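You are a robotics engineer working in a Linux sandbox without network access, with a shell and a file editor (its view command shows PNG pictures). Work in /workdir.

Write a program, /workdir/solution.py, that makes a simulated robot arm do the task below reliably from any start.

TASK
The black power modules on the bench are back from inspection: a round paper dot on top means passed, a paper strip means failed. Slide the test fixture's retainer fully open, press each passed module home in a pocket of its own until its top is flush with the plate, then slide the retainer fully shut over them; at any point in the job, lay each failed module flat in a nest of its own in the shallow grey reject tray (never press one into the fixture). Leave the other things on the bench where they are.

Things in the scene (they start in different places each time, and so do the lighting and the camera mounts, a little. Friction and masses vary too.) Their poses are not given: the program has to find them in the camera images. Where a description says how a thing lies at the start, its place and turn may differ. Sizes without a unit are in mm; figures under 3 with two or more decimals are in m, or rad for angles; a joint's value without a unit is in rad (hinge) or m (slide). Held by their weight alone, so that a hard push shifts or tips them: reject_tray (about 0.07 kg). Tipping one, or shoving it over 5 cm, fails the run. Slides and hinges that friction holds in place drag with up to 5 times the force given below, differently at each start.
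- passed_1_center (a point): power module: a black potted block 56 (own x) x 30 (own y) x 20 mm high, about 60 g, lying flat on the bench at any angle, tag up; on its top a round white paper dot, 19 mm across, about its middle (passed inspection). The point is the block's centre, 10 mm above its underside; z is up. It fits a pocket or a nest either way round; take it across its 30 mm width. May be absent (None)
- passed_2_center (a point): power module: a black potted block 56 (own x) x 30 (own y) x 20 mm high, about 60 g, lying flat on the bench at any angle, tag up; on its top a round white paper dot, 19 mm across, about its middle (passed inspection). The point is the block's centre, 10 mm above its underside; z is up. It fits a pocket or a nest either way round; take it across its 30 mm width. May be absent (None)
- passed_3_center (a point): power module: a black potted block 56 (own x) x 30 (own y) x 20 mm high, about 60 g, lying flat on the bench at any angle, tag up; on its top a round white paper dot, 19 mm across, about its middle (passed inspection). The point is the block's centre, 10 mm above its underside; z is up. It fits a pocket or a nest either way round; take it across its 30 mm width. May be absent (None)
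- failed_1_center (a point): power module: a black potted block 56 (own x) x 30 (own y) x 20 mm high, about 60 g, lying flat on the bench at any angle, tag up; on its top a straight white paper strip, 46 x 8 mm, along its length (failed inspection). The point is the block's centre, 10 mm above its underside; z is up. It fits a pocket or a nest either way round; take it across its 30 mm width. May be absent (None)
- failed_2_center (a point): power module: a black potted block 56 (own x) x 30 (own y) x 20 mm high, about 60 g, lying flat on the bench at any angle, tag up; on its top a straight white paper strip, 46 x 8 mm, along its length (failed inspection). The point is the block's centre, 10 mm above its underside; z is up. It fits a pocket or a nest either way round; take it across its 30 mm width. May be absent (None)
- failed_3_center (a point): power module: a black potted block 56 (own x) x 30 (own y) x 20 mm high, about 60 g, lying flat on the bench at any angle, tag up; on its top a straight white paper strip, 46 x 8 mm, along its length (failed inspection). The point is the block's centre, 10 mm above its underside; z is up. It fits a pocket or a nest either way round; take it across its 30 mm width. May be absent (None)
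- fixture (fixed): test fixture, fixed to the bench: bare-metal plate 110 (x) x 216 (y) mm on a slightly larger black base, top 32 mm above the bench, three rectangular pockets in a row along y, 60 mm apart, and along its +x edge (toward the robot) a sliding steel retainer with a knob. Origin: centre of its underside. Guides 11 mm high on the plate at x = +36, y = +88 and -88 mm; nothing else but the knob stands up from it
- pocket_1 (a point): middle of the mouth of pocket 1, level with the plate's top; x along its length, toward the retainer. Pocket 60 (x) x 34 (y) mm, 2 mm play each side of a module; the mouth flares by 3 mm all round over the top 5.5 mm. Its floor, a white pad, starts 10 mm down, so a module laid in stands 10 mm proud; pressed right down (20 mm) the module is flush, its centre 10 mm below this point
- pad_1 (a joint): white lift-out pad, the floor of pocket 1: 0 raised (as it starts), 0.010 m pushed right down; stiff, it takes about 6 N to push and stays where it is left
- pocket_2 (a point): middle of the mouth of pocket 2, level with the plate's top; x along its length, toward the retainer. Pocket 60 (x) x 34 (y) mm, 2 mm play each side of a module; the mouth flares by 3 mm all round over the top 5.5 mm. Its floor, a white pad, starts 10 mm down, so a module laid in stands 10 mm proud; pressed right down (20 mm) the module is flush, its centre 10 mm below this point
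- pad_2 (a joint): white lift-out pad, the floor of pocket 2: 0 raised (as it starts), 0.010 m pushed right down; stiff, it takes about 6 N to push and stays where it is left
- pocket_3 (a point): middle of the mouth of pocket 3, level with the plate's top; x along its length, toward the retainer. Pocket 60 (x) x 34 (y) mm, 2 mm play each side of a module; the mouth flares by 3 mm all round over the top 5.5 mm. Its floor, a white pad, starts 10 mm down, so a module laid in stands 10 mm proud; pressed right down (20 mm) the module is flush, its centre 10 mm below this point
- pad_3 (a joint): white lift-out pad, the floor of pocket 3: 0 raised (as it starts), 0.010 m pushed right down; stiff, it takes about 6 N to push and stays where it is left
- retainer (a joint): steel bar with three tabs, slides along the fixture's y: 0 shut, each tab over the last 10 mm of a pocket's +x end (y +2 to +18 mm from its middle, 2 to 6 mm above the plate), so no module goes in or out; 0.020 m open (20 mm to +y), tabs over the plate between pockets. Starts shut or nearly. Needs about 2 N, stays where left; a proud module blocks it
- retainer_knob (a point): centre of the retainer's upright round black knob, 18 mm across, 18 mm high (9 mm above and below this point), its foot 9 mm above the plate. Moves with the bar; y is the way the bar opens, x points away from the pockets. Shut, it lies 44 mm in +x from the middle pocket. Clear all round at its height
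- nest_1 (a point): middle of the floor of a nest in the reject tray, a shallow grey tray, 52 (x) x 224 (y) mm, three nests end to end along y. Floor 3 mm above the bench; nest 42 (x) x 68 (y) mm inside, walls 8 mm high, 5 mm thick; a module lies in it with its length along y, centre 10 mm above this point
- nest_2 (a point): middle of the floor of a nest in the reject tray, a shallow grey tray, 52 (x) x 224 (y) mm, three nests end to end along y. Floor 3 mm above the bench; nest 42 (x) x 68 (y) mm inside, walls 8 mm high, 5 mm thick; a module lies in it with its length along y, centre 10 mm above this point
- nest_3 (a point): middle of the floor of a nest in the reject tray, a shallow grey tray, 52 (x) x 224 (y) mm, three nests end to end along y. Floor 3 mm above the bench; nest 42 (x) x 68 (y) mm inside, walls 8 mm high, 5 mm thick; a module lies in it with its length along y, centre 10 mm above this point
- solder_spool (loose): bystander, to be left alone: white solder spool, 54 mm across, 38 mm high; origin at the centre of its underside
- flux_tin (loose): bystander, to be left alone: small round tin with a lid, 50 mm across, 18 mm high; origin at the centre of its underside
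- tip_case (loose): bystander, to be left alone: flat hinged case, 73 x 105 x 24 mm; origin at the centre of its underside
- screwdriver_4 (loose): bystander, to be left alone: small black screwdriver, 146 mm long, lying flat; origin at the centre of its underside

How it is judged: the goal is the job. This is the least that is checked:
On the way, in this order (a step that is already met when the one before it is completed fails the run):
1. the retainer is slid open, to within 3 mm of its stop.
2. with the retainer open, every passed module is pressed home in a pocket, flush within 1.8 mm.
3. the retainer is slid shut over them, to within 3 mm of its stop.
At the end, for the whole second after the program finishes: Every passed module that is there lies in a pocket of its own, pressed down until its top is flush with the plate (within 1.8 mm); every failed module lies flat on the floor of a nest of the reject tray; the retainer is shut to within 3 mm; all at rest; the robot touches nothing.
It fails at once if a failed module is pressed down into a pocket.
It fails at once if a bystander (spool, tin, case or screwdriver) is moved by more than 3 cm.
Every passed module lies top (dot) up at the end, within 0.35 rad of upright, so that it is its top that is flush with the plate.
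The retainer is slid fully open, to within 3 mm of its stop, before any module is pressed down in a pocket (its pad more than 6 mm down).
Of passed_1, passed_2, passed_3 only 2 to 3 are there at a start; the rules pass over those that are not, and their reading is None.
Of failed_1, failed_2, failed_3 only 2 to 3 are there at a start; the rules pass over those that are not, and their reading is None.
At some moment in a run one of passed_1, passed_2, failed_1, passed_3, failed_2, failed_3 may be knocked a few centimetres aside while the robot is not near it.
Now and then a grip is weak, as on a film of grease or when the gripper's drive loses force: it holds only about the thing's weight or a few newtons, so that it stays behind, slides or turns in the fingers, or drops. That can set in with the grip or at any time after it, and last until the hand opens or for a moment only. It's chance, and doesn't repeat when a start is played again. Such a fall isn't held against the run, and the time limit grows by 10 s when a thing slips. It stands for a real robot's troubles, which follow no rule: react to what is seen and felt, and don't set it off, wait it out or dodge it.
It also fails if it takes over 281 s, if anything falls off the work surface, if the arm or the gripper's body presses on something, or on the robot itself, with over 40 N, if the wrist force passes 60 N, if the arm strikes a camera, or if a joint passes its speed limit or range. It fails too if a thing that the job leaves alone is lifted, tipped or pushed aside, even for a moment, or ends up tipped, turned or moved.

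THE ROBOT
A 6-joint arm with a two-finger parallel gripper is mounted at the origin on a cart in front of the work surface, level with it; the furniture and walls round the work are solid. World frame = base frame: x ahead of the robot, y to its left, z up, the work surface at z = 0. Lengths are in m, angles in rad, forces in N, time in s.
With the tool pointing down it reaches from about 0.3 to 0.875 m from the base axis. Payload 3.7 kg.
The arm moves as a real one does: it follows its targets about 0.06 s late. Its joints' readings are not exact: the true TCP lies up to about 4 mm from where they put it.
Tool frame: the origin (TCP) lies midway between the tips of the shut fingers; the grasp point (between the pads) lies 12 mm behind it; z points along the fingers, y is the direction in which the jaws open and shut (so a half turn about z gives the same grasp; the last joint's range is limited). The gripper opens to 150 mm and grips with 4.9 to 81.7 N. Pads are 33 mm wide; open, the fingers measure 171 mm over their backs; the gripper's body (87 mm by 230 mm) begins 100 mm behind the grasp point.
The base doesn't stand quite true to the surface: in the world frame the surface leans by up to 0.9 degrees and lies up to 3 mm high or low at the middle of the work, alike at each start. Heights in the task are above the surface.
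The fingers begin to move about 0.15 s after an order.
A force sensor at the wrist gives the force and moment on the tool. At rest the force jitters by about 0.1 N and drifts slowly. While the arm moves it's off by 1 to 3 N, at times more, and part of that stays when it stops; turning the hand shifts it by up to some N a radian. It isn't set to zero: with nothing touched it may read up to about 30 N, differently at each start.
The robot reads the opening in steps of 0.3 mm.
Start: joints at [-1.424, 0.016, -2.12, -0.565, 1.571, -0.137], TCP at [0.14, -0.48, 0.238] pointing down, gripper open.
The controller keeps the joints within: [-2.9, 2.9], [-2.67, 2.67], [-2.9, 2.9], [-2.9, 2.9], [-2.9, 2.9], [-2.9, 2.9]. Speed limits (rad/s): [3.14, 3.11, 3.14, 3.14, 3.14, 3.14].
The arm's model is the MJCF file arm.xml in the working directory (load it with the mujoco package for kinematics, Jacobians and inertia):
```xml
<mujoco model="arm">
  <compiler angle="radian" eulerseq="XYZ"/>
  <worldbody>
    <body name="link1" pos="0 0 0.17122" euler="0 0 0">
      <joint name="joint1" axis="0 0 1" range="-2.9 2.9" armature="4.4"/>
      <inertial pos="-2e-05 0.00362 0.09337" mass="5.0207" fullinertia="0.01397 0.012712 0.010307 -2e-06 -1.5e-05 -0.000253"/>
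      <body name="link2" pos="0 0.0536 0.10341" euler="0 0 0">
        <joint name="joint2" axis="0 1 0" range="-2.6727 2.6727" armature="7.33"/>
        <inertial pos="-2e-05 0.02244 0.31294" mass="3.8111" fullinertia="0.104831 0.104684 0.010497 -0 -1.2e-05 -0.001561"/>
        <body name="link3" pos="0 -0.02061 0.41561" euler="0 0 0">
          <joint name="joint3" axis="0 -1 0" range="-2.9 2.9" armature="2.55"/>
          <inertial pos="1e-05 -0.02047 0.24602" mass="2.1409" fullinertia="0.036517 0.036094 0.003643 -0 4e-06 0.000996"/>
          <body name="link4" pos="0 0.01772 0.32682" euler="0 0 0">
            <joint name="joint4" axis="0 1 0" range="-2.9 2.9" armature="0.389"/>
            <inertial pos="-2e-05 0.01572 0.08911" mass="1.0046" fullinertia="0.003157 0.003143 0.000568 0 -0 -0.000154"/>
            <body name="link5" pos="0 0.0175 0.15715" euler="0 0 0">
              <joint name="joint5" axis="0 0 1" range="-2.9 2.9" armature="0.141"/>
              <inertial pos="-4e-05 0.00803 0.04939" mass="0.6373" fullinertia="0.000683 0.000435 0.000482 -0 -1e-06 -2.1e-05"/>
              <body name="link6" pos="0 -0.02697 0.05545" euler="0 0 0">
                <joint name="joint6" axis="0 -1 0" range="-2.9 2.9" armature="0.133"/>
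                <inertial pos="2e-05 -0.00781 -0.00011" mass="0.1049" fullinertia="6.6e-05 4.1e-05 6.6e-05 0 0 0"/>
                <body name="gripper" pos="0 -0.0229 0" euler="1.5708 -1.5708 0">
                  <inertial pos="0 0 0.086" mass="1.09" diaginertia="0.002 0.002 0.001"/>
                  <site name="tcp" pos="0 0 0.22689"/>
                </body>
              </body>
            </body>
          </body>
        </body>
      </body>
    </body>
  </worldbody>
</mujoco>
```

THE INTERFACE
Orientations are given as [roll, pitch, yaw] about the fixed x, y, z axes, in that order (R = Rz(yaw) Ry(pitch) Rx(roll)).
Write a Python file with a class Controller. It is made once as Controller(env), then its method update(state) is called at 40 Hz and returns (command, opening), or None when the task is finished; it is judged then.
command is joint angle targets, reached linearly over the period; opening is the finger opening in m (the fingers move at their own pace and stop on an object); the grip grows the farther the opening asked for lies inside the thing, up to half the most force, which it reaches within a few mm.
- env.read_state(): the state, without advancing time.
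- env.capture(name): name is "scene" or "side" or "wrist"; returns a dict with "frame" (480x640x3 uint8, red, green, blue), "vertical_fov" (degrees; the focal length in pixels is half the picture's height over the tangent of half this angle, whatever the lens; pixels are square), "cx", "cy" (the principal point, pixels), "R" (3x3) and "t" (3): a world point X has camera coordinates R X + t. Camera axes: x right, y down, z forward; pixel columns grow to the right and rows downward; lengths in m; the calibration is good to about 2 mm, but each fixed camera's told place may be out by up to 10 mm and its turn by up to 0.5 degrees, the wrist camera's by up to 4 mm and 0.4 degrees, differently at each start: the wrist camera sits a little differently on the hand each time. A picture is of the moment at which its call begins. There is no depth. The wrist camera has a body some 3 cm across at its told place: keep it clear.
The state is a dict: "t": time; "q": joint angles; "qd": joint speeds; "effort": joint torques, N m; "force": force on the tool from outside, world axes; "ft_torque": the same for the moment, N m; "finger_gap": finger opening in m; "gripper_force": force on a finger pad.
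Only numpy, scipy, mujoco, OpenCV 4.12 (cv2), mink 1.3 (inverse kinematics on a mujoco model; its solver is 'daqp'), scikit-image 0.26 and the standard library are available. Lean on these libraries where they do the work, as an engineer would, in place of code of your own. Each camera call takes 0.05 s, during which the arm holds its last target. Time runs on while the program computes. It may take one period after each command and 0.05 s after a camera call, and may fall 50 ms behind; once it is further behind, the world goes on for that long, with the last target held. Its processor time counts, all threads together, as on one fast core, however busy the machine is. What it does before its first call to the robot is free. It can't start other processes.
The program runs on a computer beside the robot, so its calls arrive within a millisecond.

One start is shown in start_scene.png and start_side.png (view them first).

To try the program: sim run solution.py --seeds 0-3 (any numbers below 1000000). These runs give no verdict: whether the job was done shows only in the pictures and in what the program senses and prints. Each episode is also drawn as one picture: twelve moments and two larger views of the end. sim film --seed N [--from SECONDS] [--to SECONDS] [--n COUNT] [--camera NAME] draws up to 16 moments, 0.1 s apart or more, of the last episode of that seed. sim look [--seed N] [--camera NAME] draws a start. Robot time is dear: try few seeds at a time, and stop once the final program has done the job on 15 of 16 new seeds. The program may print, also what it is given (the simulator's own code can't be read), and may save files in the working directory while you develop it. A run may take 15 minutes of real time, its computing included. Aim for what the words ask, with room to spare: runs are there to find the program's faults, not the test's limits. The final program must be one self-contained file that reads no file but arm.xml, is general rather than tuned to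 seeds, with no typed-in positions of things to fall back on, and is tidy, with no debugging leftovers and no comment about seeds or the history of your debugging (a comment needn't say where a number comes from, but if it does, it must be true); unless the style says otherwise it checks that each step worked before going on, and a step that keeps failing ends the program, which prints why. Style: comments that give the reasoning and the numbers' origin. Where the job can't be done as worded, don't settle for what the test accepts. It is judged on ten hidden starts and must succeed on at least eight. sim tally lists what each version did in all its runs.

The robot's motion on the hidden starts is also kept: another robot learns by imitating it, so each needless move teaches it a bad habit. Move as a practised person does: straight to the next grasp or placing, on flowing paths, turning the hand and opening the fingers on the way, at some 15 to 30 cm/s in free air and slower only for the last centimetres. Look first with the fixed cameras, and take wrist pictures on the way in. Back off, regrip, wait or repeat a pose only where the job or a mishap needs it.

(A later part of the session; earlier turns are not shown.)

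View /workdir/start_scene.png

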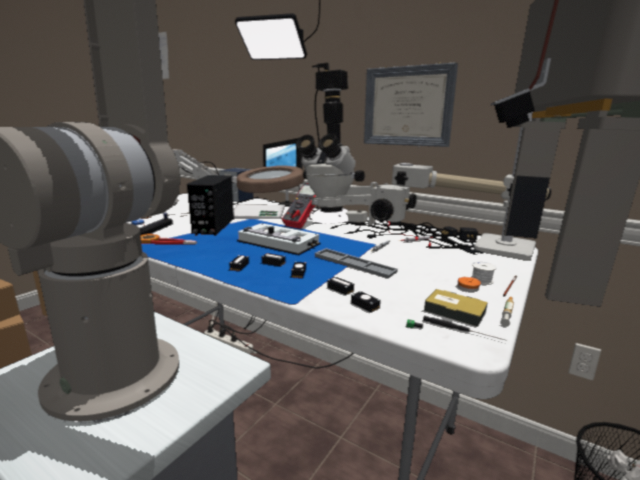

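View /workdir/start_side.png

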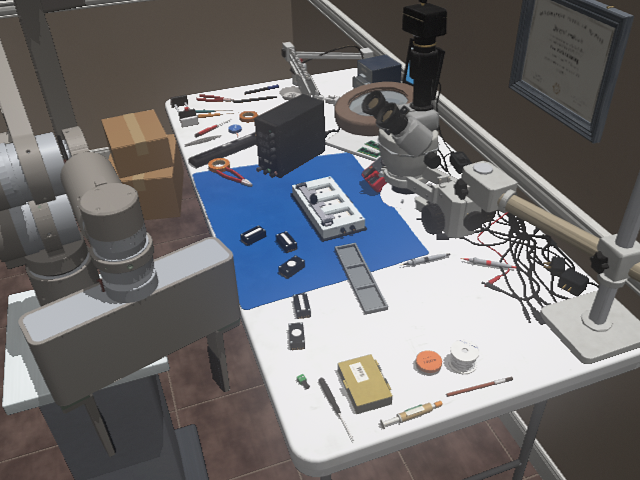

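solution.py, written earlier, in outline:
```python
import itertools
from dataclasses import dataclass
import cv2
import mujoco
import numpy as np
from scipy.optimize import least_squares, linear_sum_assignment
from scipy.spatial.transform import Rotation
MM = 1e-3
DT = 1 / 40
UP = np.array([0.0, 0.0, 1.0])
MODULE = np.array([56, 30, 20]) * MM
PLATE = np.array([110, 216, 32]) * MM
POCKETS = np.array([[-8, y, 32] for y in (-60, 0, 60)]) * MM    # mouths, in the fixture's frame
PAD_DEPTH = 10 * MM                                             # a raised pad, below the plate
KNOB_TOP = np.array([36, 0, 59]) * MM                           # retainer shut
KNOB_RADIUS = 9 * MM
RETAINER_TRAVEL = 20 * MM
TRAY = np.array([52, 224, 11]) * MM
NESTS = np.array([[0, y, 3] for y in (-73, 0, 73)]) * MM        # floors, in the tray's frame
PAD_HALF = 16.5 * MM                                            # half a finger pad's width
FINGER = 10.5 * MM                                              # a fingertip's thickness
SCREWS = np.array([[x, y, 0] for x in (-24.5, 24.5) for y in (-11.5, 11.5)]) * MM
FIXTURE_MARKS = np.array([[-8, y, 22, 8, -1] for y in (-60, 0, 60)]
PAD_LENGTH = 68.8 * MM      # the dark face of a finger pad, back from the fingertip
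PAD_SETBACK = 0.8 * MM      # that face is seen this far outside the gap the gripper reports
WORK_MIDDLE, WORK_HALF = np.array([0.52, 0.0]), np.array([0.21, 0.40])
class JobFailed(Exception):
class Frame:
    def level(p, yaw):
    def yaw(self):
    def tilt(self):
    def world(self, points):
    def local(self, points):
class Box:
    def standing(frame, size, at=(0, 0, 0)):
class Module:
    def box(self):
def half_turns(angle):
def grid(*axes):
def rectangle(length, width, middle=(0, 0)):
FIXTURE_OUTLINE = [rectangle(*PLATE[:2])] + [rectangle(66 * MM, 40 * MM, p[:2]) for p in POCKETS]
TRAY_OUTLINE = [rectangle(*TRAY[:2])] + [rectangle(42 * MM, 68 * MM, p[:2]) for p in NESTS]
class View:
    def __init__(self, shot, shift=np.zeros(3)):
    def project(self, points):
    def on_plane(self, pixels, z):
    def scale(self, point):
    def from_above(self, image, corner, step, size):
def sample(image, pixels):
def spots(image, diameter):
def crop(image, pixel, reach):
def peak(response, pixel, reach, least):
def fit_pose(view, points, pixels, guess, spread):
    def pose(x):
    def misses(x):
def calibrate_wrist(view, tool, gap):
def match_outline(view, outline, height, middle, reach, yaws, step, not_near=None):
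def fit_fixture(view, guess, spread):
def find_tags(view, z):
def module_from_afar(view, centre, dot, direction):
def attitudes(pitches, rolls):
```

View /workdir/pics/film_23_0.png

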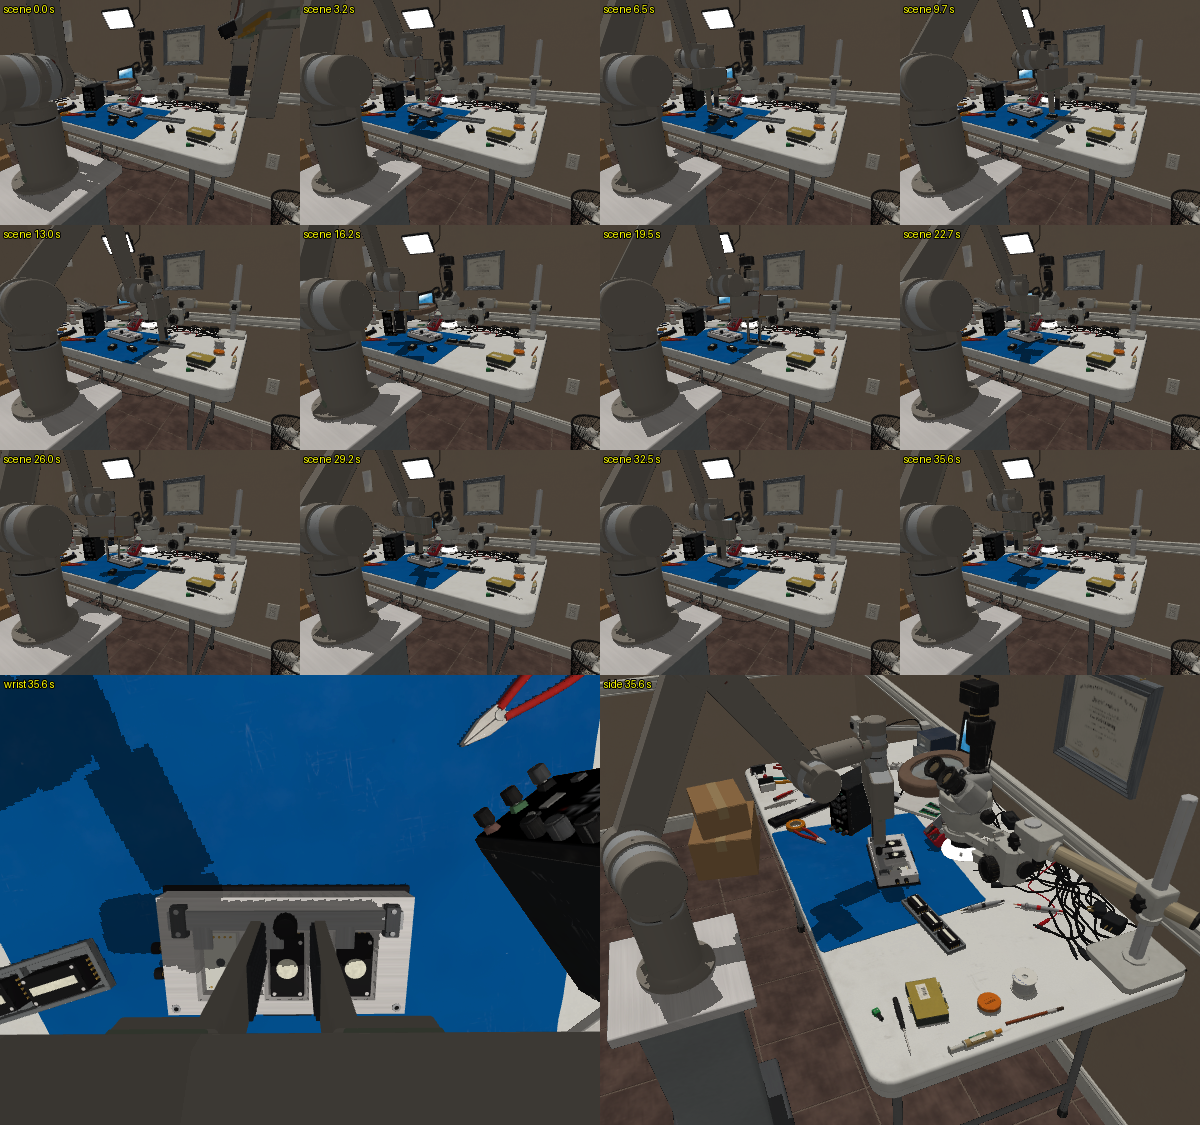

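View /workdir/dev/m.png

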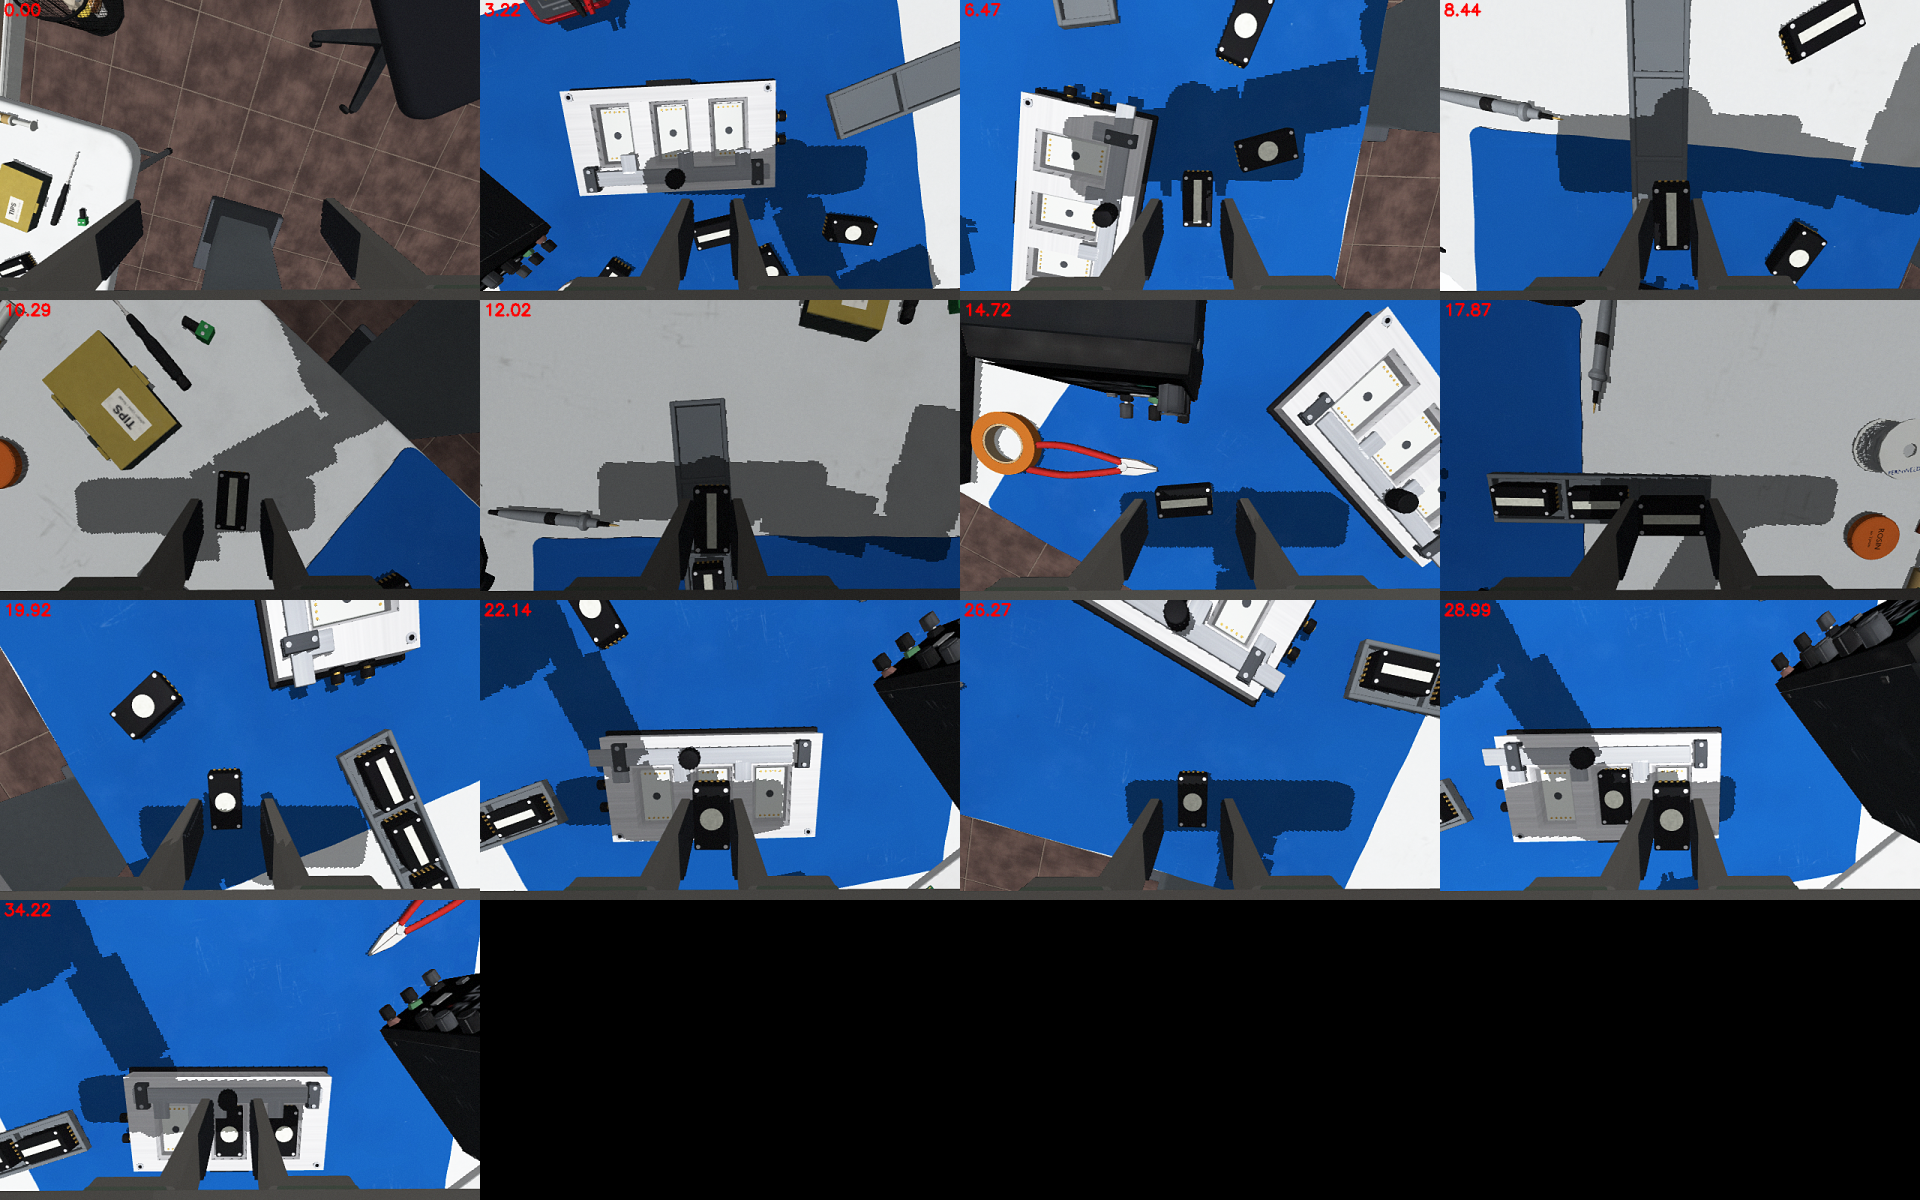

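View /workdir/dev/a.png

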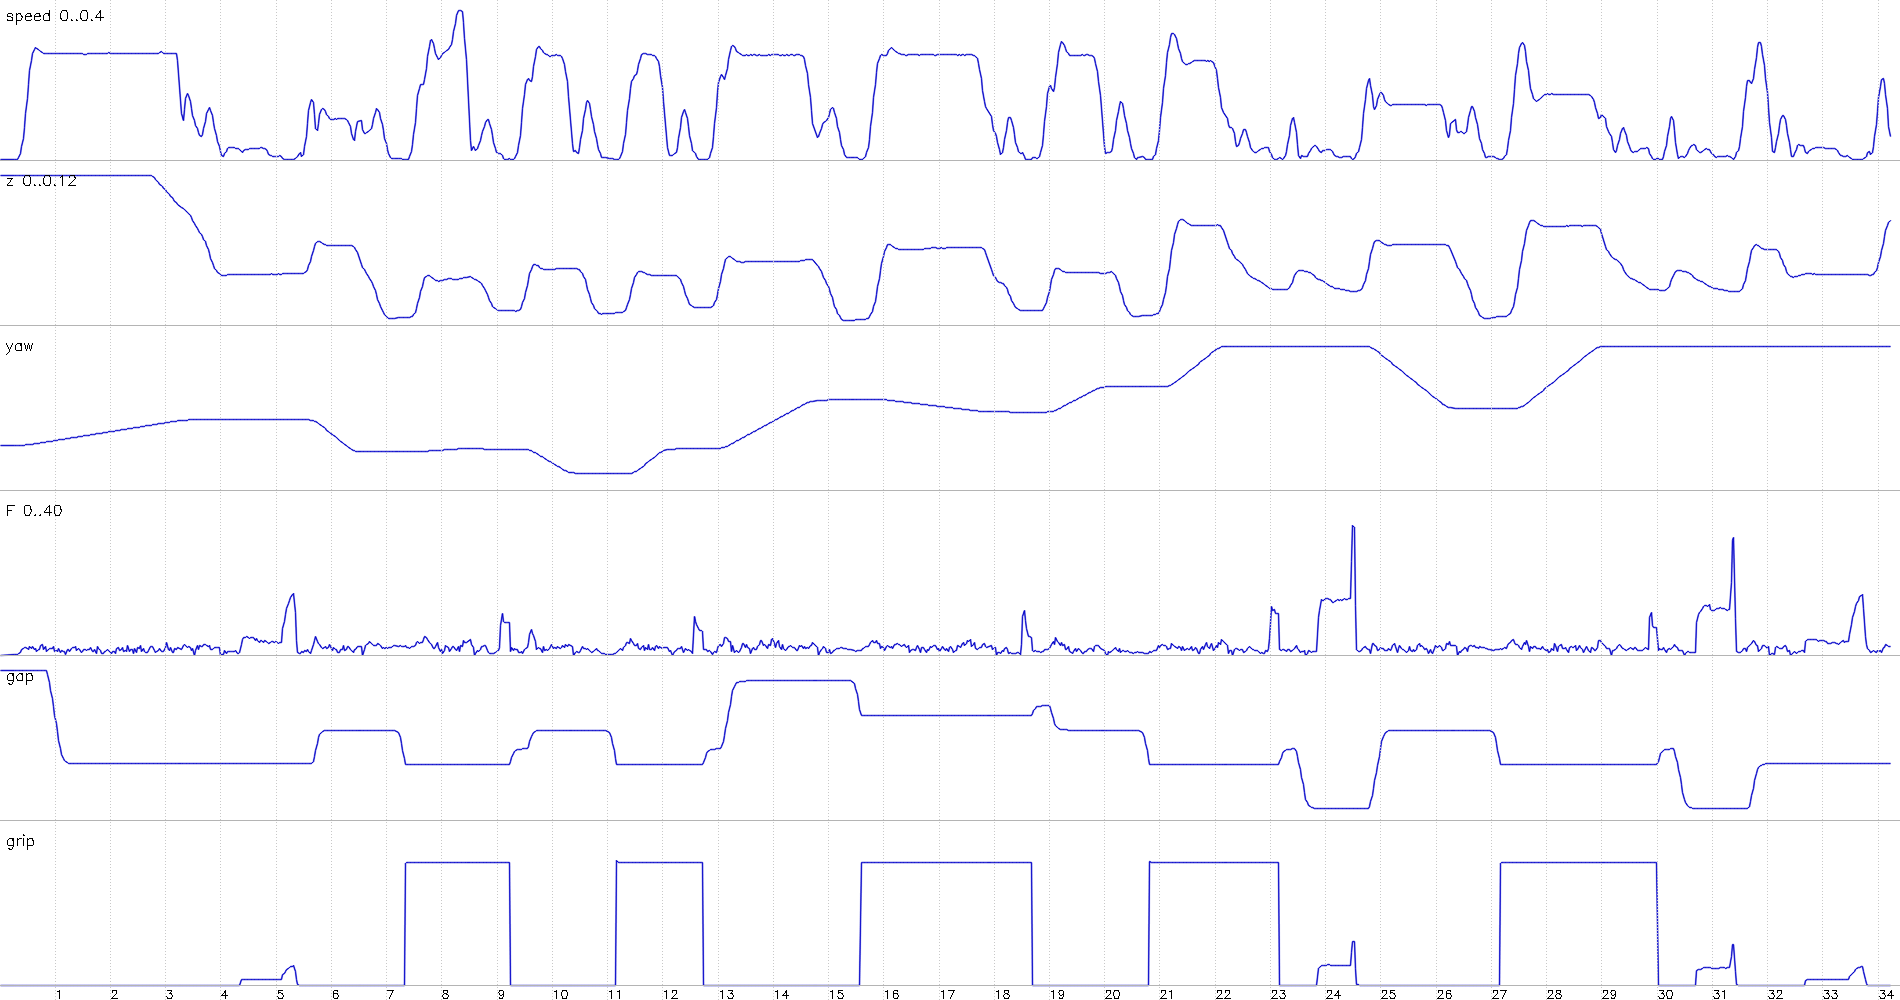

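```bash
cd /workdir; cat > dev/td.py <<'E'
import sys,pickle; sys.path.insert(0,'.')
import solution as S
from solution import *
np.set_printoptions(precision=2,suppress=True,linewidth=200)
L=pickle.load(open(f'dev/run_{sys.argv[1]}.pkl','rb')); arm=Arm(); z=float(sys.argv[3]) if len(sys.argv)>3 else .017
of=S.fit_pose
def spy(*a): r=of(*a); print('      fit',r[0].p*1e3,'%.2f'%r[0].tilt,r[1],read_tag(a[0],r[0])); return r
S.fit_pose=spy
for c in L['shots']:
    if c['name']=='wrist' and abs(c['state']['t']-float(sys.argv[2]))<.03:
        T=arm.tool(c['state']['q']); v=View(c,T.R@L['mount']); print(T.p)
        for g in find_tags(v,z):
            print(g,v.project(g[0])); m=module_close_up(v,g[0],.0025); print('   ->',m and (m.passed,m.top.p*1e3))
        cv2.imwrite('dev/a.png',cv2.resize(((v.rgb[100:400,120:520]/255.)**.55*255).astype('u1'),None,fx=3,fy=3)[...,::-1]); print(v.white[285,292:325])
E
python dev/td.py 62441 12.02 .047
```

View /workdir/dev/a.png

```text
[ 0.6  -0.09  0.04]
(array([ 0.6 , -0.09,  0.05]), np.False_, np.float64(1.624499379611961)) [308.46 294.19]
      fit [595.62 -89.12  45.36] 0.00 [0.12 0.03 0.15 0.17] False
   -> (False, array([595.62, -89.12,  45.36]))
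[ 4  7 11 10  9 11 14  0  3  0 56 81 77 76 78 75 73 75 75 72 76 72 84 33  4  6  2 11 15  0  9  0  0]
```

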